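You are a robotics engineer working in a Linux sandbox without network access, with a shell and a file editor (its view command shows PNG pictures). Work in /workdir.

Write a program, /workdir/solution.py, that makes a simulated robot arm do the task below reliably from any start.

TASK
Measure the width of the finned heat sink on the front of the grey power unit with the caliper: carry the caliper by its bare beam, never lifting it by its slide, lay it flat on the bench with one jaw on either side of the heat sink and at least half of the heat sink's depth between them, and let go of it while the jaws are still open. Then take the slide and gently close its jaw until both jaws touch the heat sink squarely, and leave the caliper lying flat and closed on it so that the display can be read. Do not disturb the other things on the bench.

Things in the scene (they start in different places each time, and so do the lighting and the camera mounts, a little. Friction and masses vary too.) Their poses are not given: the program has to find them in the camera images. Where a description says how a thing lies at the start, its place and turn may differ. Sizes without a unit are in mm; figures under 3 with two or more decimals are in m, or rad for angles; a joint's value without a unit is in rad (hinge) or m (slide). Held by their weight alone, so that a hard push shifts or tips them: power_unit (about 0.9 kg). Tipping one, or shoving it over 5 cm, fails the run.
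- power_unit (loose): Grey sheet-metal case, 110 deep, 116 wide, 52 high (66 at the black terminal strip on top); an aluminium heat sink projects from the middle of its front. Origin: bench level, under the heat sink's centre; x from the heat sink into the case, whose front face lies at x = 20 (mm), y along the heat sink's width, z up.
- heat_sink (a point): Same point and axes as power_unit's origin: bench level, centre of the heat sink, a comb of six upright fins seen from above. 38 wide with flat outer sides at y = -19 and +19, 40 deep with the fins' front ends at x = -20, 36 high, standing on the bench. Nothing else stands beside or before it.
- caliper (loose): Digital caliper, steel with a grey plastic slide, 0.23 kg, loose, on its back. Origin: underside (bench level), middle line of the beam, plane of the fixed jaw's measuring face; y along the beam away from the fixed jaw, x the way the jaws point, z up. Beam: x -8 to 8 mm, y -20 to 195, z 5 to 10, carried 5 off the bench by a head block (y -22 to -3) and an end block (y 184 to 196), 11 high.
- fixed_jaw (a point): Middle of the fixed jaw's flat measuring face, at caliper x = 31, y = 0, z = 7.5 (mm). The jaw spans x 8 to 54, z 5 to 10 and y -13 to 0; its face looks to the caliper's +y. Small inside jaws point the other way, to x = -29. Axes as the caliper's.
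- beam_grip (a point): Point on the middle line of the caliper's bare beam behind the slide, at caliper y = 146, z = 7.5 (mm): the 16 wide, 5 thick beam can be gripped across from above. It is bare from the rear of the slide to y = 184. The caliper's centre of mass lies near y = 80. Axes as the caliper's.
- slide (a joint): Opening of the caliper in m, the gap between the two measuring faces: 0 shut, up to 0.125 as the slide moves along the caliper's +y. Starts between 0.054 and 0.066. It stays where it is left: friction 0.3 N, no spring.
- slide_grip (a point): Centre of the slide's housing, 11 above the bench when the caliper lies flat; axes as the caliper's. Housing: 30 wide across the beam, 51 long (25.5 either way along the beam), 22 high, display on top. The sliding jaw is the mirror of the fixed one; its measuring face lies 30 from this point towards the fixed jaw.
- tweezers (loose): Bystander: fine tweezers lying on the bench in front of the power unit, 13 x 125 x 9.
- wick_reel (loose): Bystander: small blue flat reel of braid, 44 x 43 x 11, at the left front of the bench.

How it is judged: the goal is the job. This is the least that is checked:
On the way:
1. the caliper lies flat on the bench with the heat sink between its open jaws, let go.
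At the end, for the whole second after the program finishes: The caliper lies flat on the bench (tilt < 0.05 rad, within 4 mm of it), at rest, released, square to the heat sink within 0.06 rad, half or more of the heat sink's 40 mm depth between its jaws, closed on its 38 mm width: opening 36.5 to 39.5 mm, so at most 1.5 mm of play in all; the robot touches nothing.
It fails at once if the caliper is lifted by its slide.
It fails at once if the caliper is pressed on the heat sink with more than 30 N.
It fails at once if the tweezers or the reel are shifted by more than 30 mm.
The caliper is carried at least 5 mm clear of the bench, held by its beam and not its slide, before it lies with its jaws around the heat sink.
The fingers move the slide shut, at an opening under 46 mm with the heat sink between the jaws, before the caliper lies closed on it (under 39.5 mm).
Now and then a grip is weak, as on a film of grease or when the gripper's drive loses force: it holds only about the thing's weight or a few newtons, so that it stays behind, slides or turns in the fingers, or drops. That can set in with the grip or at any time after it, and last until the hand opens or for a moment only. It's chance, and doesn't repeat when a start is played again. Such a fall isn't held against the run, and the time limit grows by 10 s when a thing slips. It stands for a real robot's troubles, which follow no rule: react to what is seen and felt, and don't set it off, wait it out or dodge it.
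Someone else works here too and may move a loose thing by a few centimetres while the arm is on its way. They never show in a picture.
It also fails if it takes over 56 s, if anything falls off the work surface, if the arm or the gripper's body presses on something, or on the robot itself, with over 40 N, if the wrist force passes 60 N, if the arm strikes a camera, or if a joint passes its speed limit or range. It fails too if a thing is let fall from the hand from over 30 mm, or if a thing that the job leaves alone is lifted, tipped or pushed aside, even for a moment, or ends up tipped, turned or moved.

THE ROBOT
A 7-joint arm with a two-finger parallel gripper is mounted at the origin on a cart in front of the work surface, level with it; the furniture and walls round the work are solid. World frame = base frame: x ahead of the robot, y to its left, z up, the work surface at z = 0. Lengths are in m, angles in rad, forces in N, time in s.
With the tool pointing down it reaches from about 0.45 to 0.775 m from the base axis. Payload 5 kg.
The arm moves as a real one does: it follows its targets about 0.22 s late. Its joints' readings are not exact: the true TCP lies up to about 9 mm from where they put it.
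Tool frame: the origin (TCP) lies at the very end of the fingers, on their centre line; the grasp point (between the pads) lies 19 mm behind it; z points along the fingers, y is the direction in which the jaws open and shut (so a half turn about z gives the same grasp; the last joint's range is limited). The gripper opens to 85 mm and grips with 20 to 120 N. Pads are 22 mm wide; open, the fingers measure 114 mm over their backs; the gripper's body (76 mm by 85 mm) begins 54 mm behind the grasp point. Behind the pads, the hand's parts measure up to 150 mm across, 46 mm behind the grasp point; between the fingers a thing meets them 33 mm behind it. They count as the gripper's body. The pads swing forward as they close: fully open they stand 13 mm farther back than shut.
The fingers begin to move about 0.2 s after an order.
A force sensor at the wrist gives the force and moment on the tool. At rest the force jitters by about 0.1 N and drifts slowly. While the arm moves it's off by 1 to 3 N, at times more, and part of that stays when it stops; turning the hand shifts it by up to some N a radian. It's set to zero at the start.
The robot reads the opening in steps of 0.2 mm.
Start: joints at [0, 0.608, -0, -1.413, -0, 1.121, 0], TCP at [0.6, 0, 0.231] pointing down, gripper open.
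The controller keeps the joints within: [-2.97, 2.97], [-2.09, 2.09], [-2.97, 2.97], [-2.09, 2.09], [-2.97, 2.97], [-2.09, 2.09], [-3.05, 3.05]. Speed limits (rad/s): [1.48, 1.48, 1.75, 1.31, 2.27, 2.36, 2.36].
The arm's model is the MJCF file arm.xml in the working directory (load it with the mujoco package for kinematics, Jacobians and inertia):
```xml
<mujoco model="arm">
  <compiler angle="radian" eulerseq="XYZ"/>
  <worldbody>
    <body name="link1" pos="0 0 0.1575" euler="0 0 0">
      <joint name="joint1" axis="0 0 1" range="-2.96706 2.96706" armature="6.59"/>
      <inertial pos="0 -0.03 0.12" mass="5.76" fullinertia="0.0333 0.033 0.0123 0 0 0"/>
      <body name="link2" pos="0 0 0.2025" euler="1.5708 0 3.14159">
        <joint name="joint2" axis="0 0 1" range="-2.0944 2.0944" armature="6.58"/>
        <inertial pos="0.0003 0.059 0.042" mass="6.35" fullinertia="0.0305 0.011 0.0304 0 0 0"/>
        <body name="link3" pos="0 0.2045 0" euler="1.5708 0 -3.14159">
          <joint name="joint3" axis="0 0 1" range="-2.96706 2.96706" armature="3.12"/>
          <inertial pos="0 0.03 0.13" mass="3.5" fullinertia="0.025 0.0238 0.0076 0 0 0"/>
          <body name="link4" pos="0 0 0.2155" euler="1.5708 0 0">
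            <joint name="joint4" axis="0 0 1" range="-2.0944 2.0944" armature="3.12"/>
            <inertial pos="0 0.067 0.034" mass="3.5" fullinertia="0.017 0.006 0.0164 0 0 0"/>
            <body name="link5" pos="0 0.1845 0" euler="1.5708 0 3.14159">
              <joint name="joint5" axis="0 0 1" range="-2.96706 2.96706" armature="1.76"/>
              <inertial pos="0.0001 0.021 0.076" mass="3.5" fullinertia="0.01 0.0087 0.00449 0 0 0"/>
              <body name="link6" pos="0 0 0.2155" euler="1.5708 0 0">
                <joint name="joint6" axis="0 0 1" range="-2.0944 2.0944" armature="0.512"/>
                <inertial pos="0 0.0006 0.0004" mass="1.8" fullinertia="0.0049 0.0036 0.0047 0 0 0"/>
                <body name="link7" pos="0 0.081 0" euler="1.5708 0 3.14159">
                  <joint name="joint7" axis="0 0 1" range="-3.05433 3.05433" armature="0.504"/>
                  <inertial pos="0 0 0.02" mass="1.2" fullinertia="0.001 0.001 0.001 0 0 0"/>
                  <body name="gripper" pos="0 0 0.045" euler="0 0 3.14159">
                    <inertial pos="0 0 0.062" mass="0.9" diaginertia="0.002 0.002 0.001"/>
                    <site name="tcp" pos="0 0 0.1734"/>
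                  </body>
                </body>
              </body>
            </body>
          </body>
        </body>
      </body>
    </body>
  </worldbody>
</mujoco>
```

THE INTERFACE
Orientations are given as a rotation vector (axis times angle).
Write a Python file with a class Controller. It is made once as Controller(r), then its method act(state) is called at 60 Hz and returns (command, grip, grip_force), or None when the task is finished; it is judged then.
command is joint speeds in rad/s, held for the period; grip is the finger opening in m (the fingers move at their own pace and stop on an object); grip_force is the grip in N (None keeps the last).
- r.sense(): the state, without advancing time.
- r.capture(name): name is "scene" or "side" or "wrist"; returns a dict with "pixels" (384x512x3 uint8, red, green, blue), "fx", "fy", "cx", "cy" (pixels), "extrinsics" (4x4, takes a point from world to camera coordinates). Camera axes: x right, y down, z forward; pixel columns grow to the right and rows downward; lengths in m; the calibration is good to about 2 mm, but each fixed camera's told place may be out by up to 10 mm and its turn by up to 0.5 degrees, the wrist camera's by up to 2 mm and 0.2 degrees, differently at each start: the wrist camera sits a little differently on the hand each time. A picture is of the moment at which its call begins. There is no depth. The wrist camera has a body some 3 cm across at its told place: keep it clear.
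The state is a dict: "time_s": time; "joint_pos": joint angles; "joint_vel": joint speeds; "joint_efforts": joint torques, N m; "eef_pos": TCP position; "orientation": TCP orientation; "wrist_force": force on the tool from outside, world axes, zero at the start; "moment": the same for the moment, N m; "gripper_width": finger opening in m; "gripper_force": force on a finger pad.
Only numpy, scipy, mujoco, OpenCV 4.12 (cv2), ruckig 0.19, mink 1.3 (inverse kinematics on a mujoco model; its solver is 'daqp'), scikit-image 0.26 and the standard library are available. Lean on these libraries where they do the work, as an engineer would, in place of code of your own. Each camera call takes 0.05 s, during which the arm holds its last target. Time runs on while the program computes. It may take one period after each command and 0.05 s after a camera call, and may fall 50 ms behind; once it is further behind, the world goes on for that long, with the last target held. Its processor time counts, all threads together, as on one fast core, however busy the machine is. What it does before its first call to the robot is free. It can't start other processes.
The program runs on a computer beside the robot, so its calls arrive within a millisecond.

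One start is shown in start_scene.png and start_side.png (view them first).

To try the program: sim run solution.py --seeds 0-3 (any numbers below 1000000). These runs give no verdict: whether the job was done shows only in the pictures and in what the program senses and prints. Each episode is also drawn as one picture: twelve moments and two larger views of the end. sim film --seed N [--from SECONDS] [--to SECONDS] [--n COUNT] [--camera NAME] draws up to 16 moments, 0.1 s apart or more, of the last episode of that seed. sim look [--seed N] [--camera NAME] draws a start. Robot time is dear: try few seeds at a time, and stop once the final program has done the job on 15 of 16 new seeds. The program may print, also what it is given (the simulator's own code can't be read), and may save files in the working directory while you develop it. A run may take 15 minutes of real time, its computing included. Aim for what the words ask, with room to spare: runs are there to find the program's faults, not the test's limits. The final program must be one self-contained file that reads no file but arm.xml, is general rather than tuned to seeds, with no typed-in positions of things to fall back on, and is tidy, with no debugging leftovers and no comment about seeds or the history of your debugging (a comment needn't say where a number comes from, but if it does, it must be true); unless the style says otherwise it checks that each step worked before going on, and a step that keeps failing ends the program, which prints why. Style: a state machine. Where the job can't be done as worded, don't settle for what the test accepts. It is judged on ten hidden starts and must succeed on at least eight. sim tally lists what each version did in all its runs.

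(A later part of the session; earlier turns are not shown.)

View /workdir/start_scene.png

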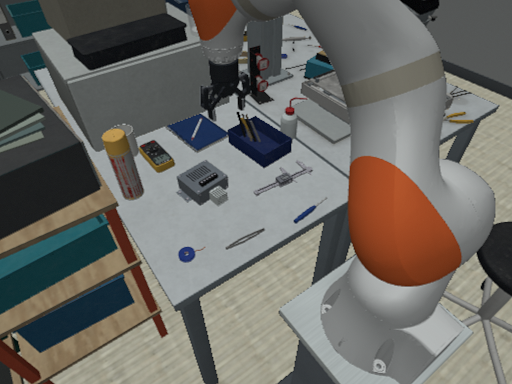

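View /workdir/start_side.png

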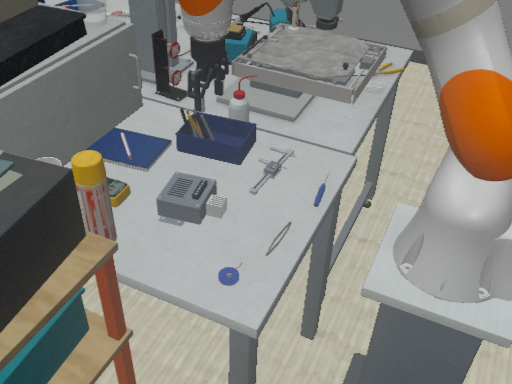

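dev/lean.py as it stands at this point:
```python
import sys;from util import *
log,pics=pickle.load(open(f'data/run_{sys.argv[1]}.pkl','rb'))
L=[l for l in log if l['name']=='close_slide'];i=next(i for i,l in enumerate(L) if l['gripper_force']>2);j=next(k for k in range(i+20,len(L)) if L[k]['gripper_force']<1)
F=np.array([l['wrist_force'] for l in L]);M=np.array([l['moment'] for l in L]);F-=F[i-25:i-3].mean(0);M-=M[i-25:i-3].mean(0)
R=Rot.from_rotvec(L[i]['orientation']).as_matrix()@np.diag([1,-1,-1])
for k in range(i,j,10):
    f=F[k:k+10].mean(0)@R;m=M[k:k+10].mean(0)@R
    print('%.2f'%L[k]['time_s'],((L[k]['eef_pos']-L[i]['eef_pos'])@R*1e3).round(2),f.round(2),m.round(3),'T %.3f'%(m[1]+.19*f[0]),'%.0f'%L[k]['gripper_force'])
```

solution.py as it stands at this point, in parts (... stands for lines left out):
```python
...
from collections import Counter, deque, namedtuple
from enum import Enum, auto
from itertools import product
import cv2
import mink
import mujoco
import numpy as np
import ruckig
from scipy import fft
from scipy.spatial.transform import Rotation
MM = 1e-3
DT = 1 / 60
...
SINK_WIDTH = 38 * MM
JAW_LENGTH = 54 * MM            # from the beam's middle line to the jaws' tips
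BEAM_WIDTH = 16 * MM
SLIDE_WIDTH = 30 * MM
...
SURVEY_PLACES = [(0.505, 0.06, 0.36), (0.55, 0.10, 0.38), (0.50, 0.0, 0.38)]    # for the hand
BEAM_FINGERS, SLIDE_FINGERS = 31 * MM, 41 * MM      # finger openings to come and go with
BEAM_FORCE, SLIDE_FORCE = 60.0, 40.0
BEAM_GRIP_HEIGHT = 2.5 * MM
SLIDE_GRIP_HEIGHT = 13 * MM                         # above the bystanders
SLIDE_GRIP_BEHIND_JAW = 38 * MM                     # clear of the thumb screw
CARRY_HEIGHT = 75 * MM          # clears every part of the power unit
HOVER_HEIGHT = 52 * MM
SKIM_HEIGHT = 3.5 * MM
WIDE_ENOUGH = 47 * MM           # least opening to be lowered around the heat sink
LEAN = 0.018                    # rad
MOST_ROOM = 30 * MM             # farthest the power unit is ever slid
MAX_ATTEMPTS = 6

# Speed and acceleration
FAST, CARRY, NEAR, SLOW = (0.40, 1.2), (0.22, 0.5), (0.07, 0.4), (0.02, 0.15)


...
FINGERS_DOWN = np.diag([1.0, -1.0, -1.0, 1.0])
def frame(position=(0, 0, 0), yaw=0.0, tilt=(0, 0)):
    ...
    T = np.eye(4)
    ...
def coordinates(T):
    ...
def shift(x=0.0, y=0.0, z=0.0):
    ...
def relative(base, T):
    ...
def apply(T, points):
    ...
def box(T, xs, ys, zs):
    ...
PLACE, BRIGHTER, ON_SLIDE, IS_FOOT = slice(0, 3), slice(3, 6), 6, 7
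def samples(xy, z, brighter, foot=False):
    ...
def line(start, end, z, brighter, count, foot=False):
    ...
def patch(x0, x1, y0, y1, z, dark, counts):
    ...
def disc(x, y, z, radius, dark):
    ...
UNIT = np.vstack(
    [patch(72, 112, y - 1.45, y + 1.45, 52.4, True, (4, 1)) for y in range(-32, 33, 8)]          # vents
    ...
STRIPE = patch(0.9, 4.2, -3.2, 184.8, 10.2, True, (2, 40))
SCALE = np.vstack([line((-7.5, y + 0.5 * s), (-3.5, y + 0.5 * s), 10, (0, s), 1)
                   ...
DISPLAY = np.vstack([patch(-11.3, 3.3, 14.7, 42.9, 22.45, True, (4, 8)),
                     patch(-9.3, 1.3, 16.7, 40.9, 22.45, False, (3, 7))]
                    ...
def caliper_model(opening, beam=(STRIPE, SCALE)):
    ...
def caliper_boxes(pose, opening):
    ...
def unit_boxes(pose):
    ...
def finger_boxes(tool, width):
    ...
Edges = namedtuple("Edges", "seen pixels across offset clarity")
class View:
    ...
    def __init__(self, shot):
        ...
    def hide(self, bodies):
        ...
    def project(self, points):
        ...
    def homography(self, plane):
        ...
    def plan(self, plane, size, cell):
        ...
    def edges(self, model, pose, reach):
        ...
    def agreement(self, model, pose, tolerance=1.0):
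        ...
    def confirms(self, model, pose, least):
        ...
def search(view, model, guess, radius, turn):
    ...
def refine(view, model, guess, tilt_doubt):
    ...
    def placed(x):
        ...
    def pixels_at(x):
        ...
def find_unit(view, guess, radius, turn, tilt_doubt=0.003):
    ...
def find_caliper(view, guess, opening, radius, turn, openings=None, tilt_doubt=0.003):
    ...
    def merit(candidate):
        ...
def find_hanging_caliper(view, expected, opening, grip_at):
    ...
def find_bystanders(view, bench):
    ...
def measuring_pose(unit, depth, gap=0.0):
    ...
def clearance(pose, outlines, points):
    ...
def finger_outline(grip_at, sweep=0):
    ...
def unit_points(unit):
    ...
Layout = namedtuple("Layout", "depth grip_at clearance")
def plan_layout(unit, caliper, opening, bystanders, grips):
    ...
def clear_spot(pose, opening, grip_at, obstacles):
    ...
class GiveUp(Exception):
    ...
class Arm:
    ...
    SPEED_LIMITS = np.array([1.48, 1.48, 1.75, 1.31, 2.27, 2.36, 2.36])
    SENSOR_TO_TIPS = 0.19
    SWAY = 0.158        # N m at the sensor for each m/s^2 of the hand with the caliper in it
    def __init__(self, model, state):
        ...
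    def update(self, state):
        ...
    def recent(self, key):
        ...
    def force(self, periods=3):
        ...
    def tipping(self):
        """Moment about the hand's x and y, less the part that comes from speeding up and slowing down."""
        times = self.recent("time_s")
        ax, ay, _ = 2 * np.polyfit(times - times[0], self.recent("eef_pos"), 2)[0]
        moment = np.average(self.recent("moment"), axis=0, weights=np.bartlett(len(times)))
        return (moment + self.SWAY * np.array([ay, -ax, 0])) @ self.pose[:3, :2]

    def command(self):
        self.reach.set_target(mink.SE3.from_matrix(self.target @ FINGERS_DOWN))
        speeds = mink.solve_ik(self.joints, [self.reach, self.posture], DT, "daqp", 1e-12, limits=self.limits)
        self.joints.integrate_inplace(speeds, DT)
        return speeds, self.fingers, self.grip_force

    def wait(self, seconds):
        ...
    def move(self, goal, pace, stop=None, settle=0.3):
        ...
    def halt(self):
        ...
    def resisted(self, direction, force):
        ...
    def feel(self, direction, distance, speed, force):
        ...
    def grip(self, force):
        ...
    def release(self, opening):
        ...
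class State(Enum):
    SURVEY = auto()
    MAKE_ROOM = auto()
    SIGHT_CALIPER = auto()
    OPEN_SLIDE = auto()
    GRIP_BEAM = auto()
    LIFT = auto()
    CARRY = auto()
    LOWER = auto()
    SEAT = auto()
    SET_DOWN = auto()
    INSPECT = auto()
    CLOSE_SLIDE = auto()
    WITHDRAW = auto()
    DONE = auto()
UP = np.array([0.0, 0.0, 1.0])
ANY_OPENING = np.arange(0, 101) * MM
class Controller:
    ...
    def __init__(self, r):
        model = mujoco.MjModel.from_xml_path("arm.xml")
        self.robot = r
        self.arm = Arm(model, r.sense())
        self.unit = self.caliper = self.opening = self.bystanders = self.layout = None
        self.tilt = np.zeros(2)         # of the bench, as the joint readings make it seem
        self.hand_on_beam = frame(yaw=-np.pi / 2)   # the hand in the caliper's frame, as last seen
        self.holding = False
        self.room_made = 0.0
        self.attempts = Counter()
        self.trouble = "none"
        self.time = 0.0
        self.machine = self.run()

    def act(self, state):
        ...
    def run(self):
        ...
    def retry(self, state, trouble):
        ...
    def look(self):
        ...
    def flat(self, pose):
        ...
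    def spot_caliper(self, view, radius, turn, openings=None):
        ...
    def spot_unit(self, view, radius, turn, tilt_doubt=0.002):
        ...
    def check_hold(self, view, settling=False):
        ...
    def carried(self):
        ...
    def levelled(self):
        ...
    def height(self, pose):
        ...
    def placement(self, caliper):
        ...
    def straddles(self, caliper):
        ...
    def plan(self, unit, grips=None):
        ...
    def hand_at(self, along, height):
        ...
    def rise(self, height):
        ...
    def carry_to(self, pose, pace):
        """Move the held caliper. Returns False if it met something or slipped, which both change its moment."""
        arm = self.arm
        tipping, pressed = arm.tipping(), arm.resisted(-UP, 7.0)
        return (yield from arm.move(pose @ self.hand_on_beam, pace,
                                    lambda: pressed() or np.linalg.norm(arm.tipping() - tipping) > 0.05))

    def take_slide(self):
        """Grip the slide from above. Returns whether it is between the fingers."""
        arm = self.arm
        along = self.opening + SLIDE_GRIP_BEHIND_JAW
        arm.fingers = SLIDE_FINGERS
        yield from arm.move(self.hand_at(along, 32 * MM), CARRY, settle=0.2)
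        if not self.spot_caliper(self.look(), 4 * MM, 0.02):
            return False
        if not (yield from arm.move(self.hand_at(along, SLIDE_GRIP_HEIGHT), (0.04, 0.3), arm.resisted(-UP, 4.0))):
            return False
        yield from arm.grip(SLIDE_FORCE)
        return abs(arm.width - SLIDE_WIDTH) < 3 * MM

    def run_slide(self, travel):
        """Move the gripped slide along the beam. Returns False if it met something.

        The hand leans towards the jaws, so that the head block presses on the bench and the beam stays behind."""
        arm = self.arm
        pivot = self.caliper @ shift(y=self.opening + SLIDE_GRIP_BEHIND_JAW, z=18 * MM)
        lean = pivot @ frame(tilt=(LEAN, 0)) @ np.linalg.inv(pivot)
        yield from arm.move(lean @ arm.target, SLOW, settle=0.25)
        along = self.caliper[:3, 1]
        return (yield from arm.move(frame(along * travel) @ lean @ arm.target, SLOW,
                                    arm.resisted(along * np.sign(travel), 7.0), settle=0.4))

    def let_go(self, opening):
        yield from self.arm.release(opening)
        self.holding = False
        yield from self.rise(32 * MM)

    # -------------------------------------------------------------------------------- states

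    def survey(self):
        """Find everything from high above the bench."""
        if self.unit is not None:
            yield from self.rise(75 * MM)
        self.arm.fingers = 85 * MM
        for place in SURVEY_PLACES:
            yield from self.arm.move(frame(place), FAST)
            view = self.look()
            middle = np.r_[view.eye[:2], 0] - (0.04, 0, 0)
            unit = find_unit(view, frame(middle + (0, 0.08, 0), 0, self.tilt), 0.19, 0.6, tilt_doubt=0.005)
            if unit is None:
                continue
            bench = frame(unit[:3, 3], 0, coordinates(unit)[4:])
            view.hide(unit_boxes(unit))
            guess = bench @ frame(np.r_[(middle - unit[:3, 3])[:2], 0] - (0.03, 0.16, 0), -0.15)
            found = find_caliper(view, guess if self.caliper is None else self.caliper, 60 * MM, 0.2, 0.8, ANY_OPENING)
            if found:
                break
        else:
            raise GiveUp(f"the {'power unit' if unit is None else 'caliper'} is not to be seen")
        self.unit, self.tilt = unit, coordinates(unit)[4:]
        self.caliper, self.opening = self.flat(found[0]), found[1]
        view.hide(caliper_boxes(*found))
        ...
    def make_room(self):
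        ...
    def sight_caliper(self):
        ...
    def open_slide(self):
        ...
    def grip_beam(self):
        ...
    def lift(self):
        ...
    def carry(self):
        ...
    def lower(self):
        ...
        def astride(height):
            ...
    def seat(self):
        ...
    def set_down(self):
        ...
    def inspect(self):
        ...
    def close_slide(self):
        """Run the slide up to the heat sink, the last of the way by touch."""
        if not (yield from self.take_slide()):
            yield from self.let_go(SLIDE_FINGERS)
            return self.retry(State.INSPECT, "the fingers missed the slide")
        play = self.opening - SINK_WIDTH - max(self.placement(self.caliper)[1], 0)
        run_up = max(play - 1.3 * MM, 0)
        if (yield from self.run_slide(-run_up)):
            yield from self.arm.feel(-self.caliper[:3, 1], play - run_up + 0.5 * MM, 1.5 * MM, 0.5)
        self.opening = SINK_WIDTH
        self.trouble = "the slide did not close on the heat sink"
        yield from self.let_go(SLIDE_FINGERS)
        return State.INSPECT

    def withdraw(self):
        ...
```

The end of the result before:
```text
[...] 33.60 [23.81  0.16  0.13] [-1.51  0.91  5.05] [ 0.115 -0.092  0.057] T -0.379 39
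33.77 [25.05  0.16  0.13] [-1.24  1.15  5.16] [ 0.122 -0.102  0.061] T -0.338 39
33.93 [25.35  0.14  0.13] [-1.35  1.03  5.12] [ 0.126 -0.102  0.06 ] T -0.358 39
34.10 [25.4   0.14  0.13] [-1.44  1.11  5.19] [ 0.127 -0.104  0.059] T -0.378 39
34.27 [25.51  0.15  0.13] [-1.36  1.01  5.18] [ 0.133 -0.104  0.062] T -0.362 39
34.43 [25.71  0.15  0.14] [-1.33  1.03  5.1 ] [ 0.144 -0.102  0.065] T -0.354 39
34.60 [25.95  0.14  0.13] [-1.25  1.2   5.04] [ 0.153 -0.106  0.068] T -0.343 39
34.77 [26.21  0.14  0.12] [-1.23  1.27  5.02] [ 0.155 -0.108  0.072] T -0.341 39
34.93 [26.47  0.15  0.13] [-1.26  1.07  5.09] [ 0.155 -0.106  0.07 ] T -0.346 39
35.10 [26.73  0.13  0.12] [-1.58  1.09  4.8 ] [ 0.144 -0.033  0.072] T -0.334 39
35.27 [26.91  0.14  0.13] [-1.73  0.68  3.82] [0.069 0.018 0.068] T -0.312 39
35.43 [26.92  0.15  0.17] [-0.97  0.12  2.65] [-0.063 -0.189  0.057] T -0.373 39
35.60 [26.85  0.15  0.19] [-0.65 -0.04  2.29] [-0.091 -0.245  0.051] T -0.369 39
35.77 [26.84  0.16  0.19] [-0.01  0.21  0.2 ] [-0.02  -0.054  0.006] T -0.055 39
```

```bash
cd /workdir; python - <<'E'
s=open('solution.py').read()
def rep(a,b):
    global s
    assert s.count(a)==1,a
    s=s.replace(a,b)
rep("LEAN = 0.018                    # rad\n","SLIDE_PRESS, SLIDE_LEAN = 1.5, 0.32     # N down and N m towards the jaws, while the slide is moved\n")
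rep("    def command(self):",'''    def bearing(self):
        """How hard the fingertips press down, and how hard they lean towards the hand's x."""
        force = self.recent("wrist_force")[-6:].mean(0) @ self.pose[:3, :3]
        moment = self.recent("moment")[-6:].mean(0) @ self.pose[:3, :3]
        return np.array([force[2], -moment[1] - self.SENSOR_TO_TIPS * force[0]])

    def command(self):''')
a=s.index("    def take_slide");b=s.index("    def let_go")
s=s[:a]+'''    def take_slide(self):
        """Grip the slide from above. Returns whether it is between the fingers."""
        arm = self.arm
        along = self.opening + SLIDE_GRIP_BEHIND_JAW
        arm.fingers = SLIDE_FINGERS
        yield from arm.move(self.hand_at(along, 32 * MM), CARRY, settle=0.2)
        if not self.spot_caliper(self.look(), 4 * MM, 0.02):
            return False
        if not (yield from arm.move(self.hand_at(along, SLIDE_GRIP_HEIGHT), (0.04, 0.3), arm.resisted(-UP, 4.0), 0.45)):
            return False
        self.idle_bearing = arm.bearing()
        yield from arm.grip(SLIDE_FORCE)
        return abs(arm.width - SLIDE_WIDTH) < 3 * MM

    def run_slide(self, travel):
        """Move the gripped slide along the beam. Returns False if the grip gave way or the slide met something.

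        Left to itself the beam would follow the slide. So the hand bears only lightly on the slide and leans
        towards the jaws, which presses the head block on the bench."""
        arm = self.arm
        start, along, pads = arm.target, self.caliper[:3, 1], shift(z=5 * MM)
        ease = lean = 0.0

        def bear(distance):
            nonlocal ease, lean
            press, torque = arm.bearing() - self.idle_bearing
            ease = np.clip(ease + 0.07 * MM * (press - SLIDE_PRESS) * DT, -0.5 * MM, 0.7 * MM)
            lean = np.clip(lean + 0.2 * (SLIDE_LEAN - torque) * DT, 0, 0.07)
            arm.target = (frame(along * distance + UP * ease) @ start
                          @ pads @ frame(tilt=(0, lean)) @ np.linalg.inv(pads))
            return press, torque

        for _ in range(round(2.0 / DT)):
            press, torque = bear(0)
            yield
            if press < SLIDE_PRESS + 1.5 and torque > 0.8 * SLIDE_LEAN:
                break
        if torque < 0.5 * SLIDE_LEAN:
            return False
        blocked = arm.resisted(along * np.sign(travel), 6.0)
        duration = 0.4 + abs(travel) / 0.02
        for share in np.minimum(np.arange(0, duration + 0.4, DT) / duration, 1):
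            _, torque = bear(travel * share ** 2 * (3 - 2 * share))
            yield
            if blocked() or torque < 0.2 * SLIDE_LEAN:
                yield from arm.halt()
                return False
        return True

'''+s[b:]
rep("        self.holding = False\n        self.room_made","        self.holding = False\n        self.idle_bearing = None\n        self.room_made")
rep("""        if (yield from self.run_slide(-run_up)):
            yield from self.arm.feel(-self.caliper[:3, 1], play - run_up + 0.5 * MM, 1.5 * MM, 0.5)
        self.opening = SINK_WIDTH
""","""        if not (yield from self.run_slide(-run_up)):
            yield from self.let_go(SLIDE_FINGERS)
            return self.retry(State.INSPECT, "the grip on the slide gave way or the slide stuck")
        yield from self.arm.feel(-self.caliper[:3, 1], play - run_up + 0.5 * MM, 1.5 * MM, 0.5)
        self.opening = SINK_WIDTH
""")
open('solution.py','w').write(s)
E
sim run dev/wrap.py --seeds 1,12 | grep -v -e "cal True" -e "unit True" -e "held None" -e '\] [a-z_]*$'; python dev/lean.py 0.477_0.249;python dev/lean.py 0.442_0.221
```

```text
seed 1: ran (39.64 s, 0.88 s of it while the program computed)
  peaks (forces smoothed over 0.04 s; joint_speed as a share of its limit): {'wrist_N': 11.67, 'joint_speed': 0.59}
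  printed:
    1.1 s: a bystander lies where the caliper has to go; next MAKE_ROOM
    6.4 s: slid the power unit back by about 12 mm
    28.6 s: opening 60.9 mm, gap at the fixed jaw 0.1 mm, depth 37.6 mm, skew 0.000 rad, tilt 0.007 rad
    37.2 s: opening 38.4 mm, gap at the fixed jaw 0.1 mm, depth 37.5 mm, skew 0.000 rad, tilt 0.007 rad
    Done: the caliper lies closed on the heat sink, opening 38.4 mm.
    saved 0.442_0.221
seed 12: ran (40.06 s, 1.04 s of it while the program computed)
  peaks (forces smoothed over 0.04 s; joint_speed as a share of its limit): {'wrist_N': 10.87, 'joint_speed': 0.55}
  printed:
    1.1 s: a bystander lies where the caliper has to go; next MAKE_ROOM
    6.8 s: slid the power unit back by about 21 mm
    28.7 s: opening 65.2 mm, gap at the fixed jaw -0.1 mm, depth 37.4 mm, skew 0.002 rad, tilt 0.008 rad
    37.5 s: opening 38.4 mm, gap at the fixed jaw -0.1 mm, depth 37.3 mm, skew 0.001 rad, tilt 0.002 rad
    Done: the caliper lies closed on the heat sink, opening 38.4 mm.
    saved 0.477_0.249
seed 1 drawn, picture: /workdir/pics/film_45_1.png
seed 12 drawn, picture: /workdir/pics/film_45_12.png
2 run
31.16 [0. 0. 0.] [ 1.13 -0.95  8.41] [-0.301 -0.254 -0.015] T -0.038 40
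31.32 [-0.05  0.08  0.14] [ 1.06 -0.64  7.27] [-0.224 -0.231 -0.013] T -0.029 39
31.49 [-0.06  0.09  0.14] [ 1.51 -0.15  6.53] [-0.104 -0.338 -0.032] T -0.052 39
31.66 [-0.05  0.09  0.14] [1.15 0.39 4.65] [-0.021 -0.33  -0.028] T -0.111 39
31.82 [-0.09  0.06  0.16] [0.87 0.5  3.6 ] [ 0.031 -0.374 -0.016] T -0.210 39
31.99 [-0.09  0.08  0.18] [0.63 0.56 3.26] [ 0.053 -0.431 -0.014] T -0.312 39
32.16 [-0.09  0.08  0.2 ] [0.57 0.6  2.81] [ 0.059 -0.453 -0.009] T -0.344 39
32.33 [-0.11  0.07  0.22] [0.05 0.54 2.16] [ 0.054 -0.361 -0.013] T -0.351 39
32.49 [0.01 0.05 0.24] [-0.67  0.54  1.5 ] [ 0.048 -0.256  0.008] T -0.384 39
32.66 [1.   0.04 0.24] [-0.62  0.35  1.33] [ 0.066 -0.259  0.012] T -0.378 39
32.83 [3.07 0.05 0.23] [-0.53  0.52  0.94] [ 0.077 -0.252  0.021] T -0.351 39
32.99 [5.94 0.04 0.23] [-0.43  0.48  0.89] [ 0.086 -0.239  0.026] T -0.321 39
33.16 [9.37 0.03 0.21] [-0.44  0.49  0.56] [ 0.052 -0.252  0.021] T -0.336 39
33.33 [13.11 -0.    0.19] [-0.38  0.15  0.44] [ 0.033 -0.267  0.018] T -0.340 39
33.49 [16.77 -0.01  0.18] [-0.39  0.52  0.08] [ 0.08  -0.266  0.03 ] T -0.339 39
33.66 [20.1   0.03  0.19] [-0.42  1.08  0.9 ] [ 0.137 -0.257  0.048] T -0.337 39
33.83 [22.86  0.06  0.18] [-0.12  1.16  0.87] [ 0.152 -0.25   0.057] T -0.273 39
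33.99 [24.66  0.06  0.17] [-0.41  1.    0.94] [ 0.135 -0.254  0.047] T -0.332 39
34.16 [25.4   0.05  0.17] [-0.4   0.94  1.27] [ 0.134 -0.263  0.049] T -0.340 39
34.33 [25.57  0.04  0.16] [-0.45  0.79  1.33] [ 0.132 -0.263  0.043] T -0.347 39
34.49 [25.61  0.05  0.17] [-0.41  0.96  1.26] [ 0.157 -0.262  0.048] T -0.340 39
34.66 [25.75  0.04  0.17] [-0.34  1.1   1.26] [ 0.164 -0.265  0.056] T -0.330 39
34.83 [25.99  0.05  0.16] [-0.33  1.1   1.26] [ 0.167 -0.264  0.058] T -0.327 39
34.99 [26.24  0.06  0.17] [-0.32  1.07  1.25] [ 0.172 -0.267  0.056] T -0.327 39
35.16 [26.48  0.08  0.17] [-0.21  1.08  1.14] [ 0.174 -0.262  0.056] T -0.302 39
35.33 [26.73  0.07  0.17] [-0.66  1.05  1.11] [ 0.159 -0.186  0.056] T -0.311 39
35.49 [26.91  0.06  0.18] [-1.56  0.65  0.77] [ 0.072 -0.016  0.049] T -0.313 39
35.66 [26.89  0.05  0.2 ] [-1.04  0.22  0.71] [-0.021 -0.12   0.036] T -0.317 39
35.83 [26.86  0.05  0.19] [-1.05  0.03  0.76] [-0.066 -0.128  0.031] T -0.327 39
35.99 [26.85  0.06  0.19] [-0.07  0.2  -0.08] [-0.006 -0.023  0.004] T -0.035 2
31.12 [0. 0. 0.] [ 0.97 -1.65 11.42] [-0.369 -0.193 -0.024] T -0.010 40
31.29 [-0.03  0.05  0.12] [ 1.03 -1.27  9.92] [-0.265 -0.221 -0.027] T -0.026 39
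31.46 [0.02 0.05 0.11] [ 1.65 -0.58  8.01] [-0.118 -0.407 -0.033] T -0.095 39
31.62 [0.02 0.06 0.14] [ 1.45 -0.09  4.74] [ 0.031 -0.414 -0.015] T -0.140 39
31.79 [-0.01  0.05  0.17] [1.1  0.16 2.82] [ 0.091 -0.444  0.005] T -0.235 39
31.96 [-0.04  0.01  0.19] [0.8  0.18 2.08] [ 0.079 -0.445  0.014] T -0.293 39
32.12 [-0.03  0.01  0.21] [-0.35 -0.1   1.71] [ 0.036 -0.216  0.004] T -0.283 39
32.29 [0.46 0.01 0.23] [-0.71  0.02  1.51] [ 0.033 -0.218  0.01 ] T -0.352 39
32.46 [ 2.09 -0.01  0.23] [-0.42  0.14  1.26] [ 0.053 -0.238  0.014] T -0.318 39
32.62 [ 4.7  -0.    0.22] [-0.31  0.14  1.13] [ 0.085 -0.247  0.028] T -0.307 39
32.79 [ 7.93 -0.01  0.22] [-0.49  0.4   1.34] [ 0.092 -0.248  0.024] T -0.342 39
32.96 [11.44 -0.    0.22] [-0.4  -0.02  1.14] [ 0.108 -0.254  0.031] T -0.330 39
33.12 [14.89 -0.    0.21] [-0.19  0.4   1.12] [ 0.121 -0.246  0.042] T -0.282 39
33.29 [17.83 -0.02  0.2 ] [-0.13  0.4   0.86] [ 0.119 -0.243  0.042] T -0.269 39
33.46 [19.93 -0.    0.21] [-0.38  0.24  0.98] [ 0.119 -0.263  0.036] T -0.336 39
33.62 [20.93 -0.02  0.2 ] [-0.34  0.43  1.14] [ 0.119 -0.267  0.038] T -0.333 39
33.79 [21.17  0.    0.21] [-0.27  0.26  1.08] [ 0.087 -0.262  0.032] T -0.314 39
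33.96 [21.22 -0.07  0.18] [-0.15  0.07  1.07] [ 0.05  -0.255  0.026] T -0.283 39
34.12 [21.37 -0.05  0.18] [-0.19  0.25  1.08] [ 0.099 -0.256  0.037] T -0.293 39
34.29 [21.55  0.01  0.21] [-0.15  0.39  1.06] [ 0.137 -0.257  0.045] T -0.285 39
34.46 [21.79 -0.01  0.19] [-0.2   0.5   1.18] [ 0.146 -0.255  0.046] T -0.293 39
34.62 [22.07 -0.01  0.19] [-0.13  0.44  1.17] [ 0.145 -0.255  0.046] T -0.280 39
34.79 [22.33 -0.    0.19] [-0.09  0.51  1.07] [ 0.142 -0.254  0.047] T -0.272 39
34.96 [22.58 -0.02  0.19] [-0.15  0.48  1.17] [ 0.142 -0.24   0.049] T -0.269 39
35.12 [22.8  0.   0.2] [-1.34  0.23  1.18] [ 0.076 -0.016  0.041] T -0.271 39
35.29 [22.82  0.01  0.22] [-0.97 -0.1   1.08] [-0.008 -0.102  0.025] T -0.286 39
35.46 [22.78 -0.02  0.21] [-0.91 -0.33  1.08] [-0.047 -0.11   0.018] T -0.284 39
35.62 [22.76 -0.    0.22] [-0.28 -0.25  0.38] [-0.018 -0.052  0.003] T -0.106 39
```

```bash
cd /workdir; sed -i 's/SLIDE_PRESS, SLIDE_LEAN = 1.5, 0.32 /SLIDE_PRESS, SLIDE_LEAN = 2.2, 0.34 /; s/press < SLIDE_PRESS + 1.5 and/press < SLIDE_PRESS + 1.0 and/' solution.py
mk(){ cp dev/wrap.py dev/f_$1.py; cat >> dev/f_$1.py <<E

class Base(Controller): pass
class Controller(Base):
    t0=None;over=False
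    def act(s,st):
        out=super().act(st)
        if out is None: return None
        if s.t0 is None and s.name=='$2': s.t0=s.time+$3
        if s.t0 and s.time>s.t0 and not s.over:
            if s.time>s.t0+$4 or out[1]>0.001: s.over=True
            else: return out[0],$5,out[2]
        return out
E
}
mk a carry 1.9 0.3 0.024; mk b carry 2.0 30 0.0157; mk c lower 0.6 30 0.0157; mk d lower 2.0 30 0.0157; mk e close_slide 4.0 30 0.0299;  mk f carry 1.5 0.06 0.0165
i=30; for m in a b c d e f; do (sim run dev/f_$m.py --seeds $i > data/f_$m.txt 2>&1); i=$((i+1)); done; for m in a b c d e f; do echo "== $m"; grep -v -e "cal True" -e "unit True" -e "held None" data/f_$m.txt; done
```

```text
== a
seed 30: ran (40.85 s, 1.13 s of it while the program computed)
  peaks (forces smoothed over 0.04 s; joint_speed as a share of its limit): {'wrist_N': 13.32, 'joint_speed': 0.67}
  printed:
    [0.0] survey
    [1.1] sight_caliper
    [3.4] grip_beam
    [6.7] lift
    [7.6] carry
       held State.SET_DOWN [ 0.0006  0.1359  0.0037 -1.5709 -0.0044  0.    ]
    10.2 s: the caliper slipped on the way; next SET_DOWN
    [10.2] set_down
    [10.7] survey
    [12.4] sight_caliper
    [14.5] grip_beam
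    [17.8] lift
    [18.8] carry
    [20.9] lower
    [23.6] seat
    [28.9] inspect
    30.0 s: opening 58.8 mm, gap at the fixed jaw 0.1 mm, depth 32.7 mm, skew 0.000 rad, tilt 0.007 rad
    [30.0] close_slide
    [37.5] inspect
    38.4 s: opening 38.5 mm, gap at the fixed jaw 0.1 mm, depth 32.7 mm, skew 0.001 rad, tilt 0.004 rad
    [38.4] withdraw
    Done: the caliper lies closed on the heat sink, opening 38.5 mm.
    saved 0.526_0.011
seed 30 drawn, picture: /workdir/pics/film_46_30.png
1 run
== b
seed 31: ran (57.23 s, 1.33 s of it while the program computed)
  peaks (forces smoothed over 0.04 s; joint_speed as a share of its limit): {'wrist_N': 12.15, 'joint_speed': 0.65}; upsets: ['caliper was moved 18 mm at 3.1 s']
  printed:
    [0.0] survey
    [1.1] sight_caliper
    [3.8] grip_beam
    [7.0] lift
    [8.0] carry
       held State.SET_DOWN [ 0.0021  0.1428  0.0036 -1.5746 -0.0053  0.    ]
    11.0 s: the caliper slipped on the way; next SET_DOWN
    [11.0] set_down
    [15.4] survey
    [18.2] sight_caliper
    [20.5] grip_beam
    [23.8] lift
       held State.LIFT [ 0.0021  0.1409  0.0042 -1.5676 -0.0634  0.    ]
    24.8 s: the caliper slipped as it was lifted; next SET_DOWN
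    [24.8] set_down
    [27.9] sight_caliper
    [29.5] grip_beam
    [32.8] lift
    [33.8] carry
    [36.5] lower
    [39.2] seat
    [44.6] inspect
    45.7 s: opening 65.0 mm, gap at the fixed jaw -0.0 mm, depth 32.5 mm, skew 0.002 rad, tilt 0.006 rad
    [45.7] close_slide
    [53.7] inspect
    saved 0.564_0.111
    54.7 s: opening 38.4 mm, gap at the fixed jaw 0.0 mm, depth 32.4 mm, skew 0.005 rad, tilt 0.007 rad
    [54.7] withdraw
    Done: the caliper lies closed on the heat sink, opening 38.4 mm.
    saved 0.564_0.111
seed 31 drawn, picture: /workdir/pics/film_47_31.png
1 run
== c
seed 32: ran (53.85 s, 1.2 s of it while the program computed)
  peaks (forces smoothed over 0.04 s; joint_speed as a share of its limit): {'wrist_N': 12.18, 'joint_speed': 0.8}
  printed:
    [0.0] survey
    [1.1] sight_caliper
    [3.4] grip_beam
    [6.6] lift
    [7.6] carry
    [11.1] lower
       held State.SET_DOWN [-0.001   0.1436  0.0148 -1.5414 -0.155   0.    ]
    12.5 s: the caliper slipped above the heat sink; next SET_DOWN
    [12.5] set_down
    [16.8] survey
    [19.4] sight_caliper
    [21.6] grip_beam
    [24.8] lift
    [25.6] seat
    [31.3] inspect
    32.4 s: opening 65.7 mm, gap at the fixed jaw 3.0 mm, depth 37.1 mm, skew 0.002 rad, tilt 0.008 rad
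    32.4 s: the fixed jaw does not lie squarely on the heat sink; next GRIP_BEAM
    [32.4] grip_beam
    [35.4] lift
    [36.2] seat
    [41.2] inspect
    42.3 s: opening 65.6 mm, gap at the fixed jaw -0.1 mm, depth 33.7 mm, skew 0.004 rad, tilt 0.008 rad
    [42.3] close_slide
    [50.4] inspect
    51.3 s: opening 38.5 mm, gap at the fixed jaw 0.0 mm, depth 33.9 mm, skew 0.009 rad, tilt 0.010 rad
    [51.3] withdraw
    Done: the caliper lies closed on the heat sink, opening 38.5 mm.
    saved 0.612_0.156
seed 32 drawn, picture: /workdir/pics/film_48_32.png
1 run
== d
seed 33: ran (31.03 s, 0.65 s of it while the program computed)
  peaks (forces smoothed over 0.04 s; joint_speed as a share of its limit): {'wrist_N': 12.89, 'joint_speed': 0.51}; upsets: ['caliper was moved 18 mm at 3.0 s']
  printed:
    [0.0] survey
    [1.1] sight_caliper
    [3.4] grip_beam
    [6.7] lift
    [7.7] carry
    [11.2] lower
    [14.1] seat
    [19.2] inspect
    20.2 s: opening 56.8 mm, gap at the fixed jaw 0.2 mm, depth 33.1 mm, skew 0.004 rad, tilt 0.003 rad
    [20.2] close_slide
    [27.6] inspect
    28.6 s: opening 38.7 mm, gap at the fixed jaw 0.2 mm, depth 33.1 mm, skew 0.005 rad, tilt 0.003 rad
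    [28.6] withdraw
    Done: the caliper lies closed on the heat sink, opening 38.7 mm.
    saved 0.559_0.149
seed 33 drawn, picture: /workdir/pics/film_49_33.png
1 run
== e
seed 34: ran (46.84 s, 0.84 s of it while the program computed)
  peaks (forces smoothed over 0.04 s; joint_speed as a share of its limit): {'wrist_N': 12.83, 'joint_speed': 0.55}
  printed:
    [0.0] survey
    [1.1] sight_caliper
    [3.4] grip_beam
    [6.7] lift
    [7.7] carry
    [11.0] lower
    [13.8] seat
    [19.2] inspect
    20.2 s: opening 60.6 mm, gap at the fixed jaw 0.1 mm, depth 32.5 mm, skew -0.000 rad, tilt 0.006 rad
    [20.2] close_slide
    25.7 s: the grip on the slide gave way or the slide stuck; next INSPECT
    [25.7] inspect
    26.7 s: opening 52.4 mm, gap at the fixed jaw 1.9 mm, depth 32.5 mm, skew 0.001 rad, tilt 0.007 rad
    26.7 s: the fixed jaw does not lie squarely on the heat sink; next GRIP_BEAM
    [26.7] grip_beam
    [29.6] lift
    [30.4] seat
    [35.3] inspect
    36.3 s: opening 52.5 mm, gap at the fixed jaw 0.0 mm, depth 32.8 mm, skew 0.002 rad, tilt 0.007 rad
    [36.3] close_slide
    [43.4] inspect
    44.3 s: opening 38.5 mm, gap at the fixed jaw 0.0 mm, depth 32.9 mm, skew 0.004 rad, tilt 0.007 rad
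    [44.3] withdraw
    Done: the caliper lies closed on the heat sink, opening 38.5 mm.
    saved 0.500_0.143
seed 34 drawn, picture: /workdir/pics/film_50_34.png
1 run
== f
seed 35: ran (46.52 s, 1.03 s of it while the program computed)
  peaks (forces smoothed over 0.04 s; joint_speed as a share of its limit): {'wrist_N': 28.37, 'joint_speed': 0.79}; upsets: ['caliper was moved 22 mm at 2.7 s']
  printed:
    [0.0] survey
    [1.1] sight_caliper
    [3.4] grip_beam
    [6.7] lift
    [7.6] carry
       held State.SET_DOWN [ 0.001   0.1414  0.0085 -1.5698 -0.0122  0.    ]
    11.6 s: the caliper slipped on the way; next SET_DOWN
    [11.6] set_down
    [15.8] survey
    [18.2] sight_caliper
    [20.2] grip_beam
    [23.4] lift
    [24.3] carry
    [26.1] lower
    [28.8] seat
    [34.2] inspect
    35.3 s: opening 64.1 mm, gap at the fixed jaw -0.0 mm, depth 32.8 mm, skew 0.002 rad, tilt 0.008 rad
    [35.3] close_slide
    [43.0] inspect
    44.0 s: opening 38.3 mm, gap at the fixed jaw -0.1 mm, depth 32.9 mm, skew 0.001 rad, tilt 0.009 rad
    [44.0] withdraw
    Done: the caliper lies closed on the heat sink, opening 38.3 mm.
    saved 0.488_0.204
seed 35 drawn, picture: /workdir/pics/film_51_35.png
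1 run
```

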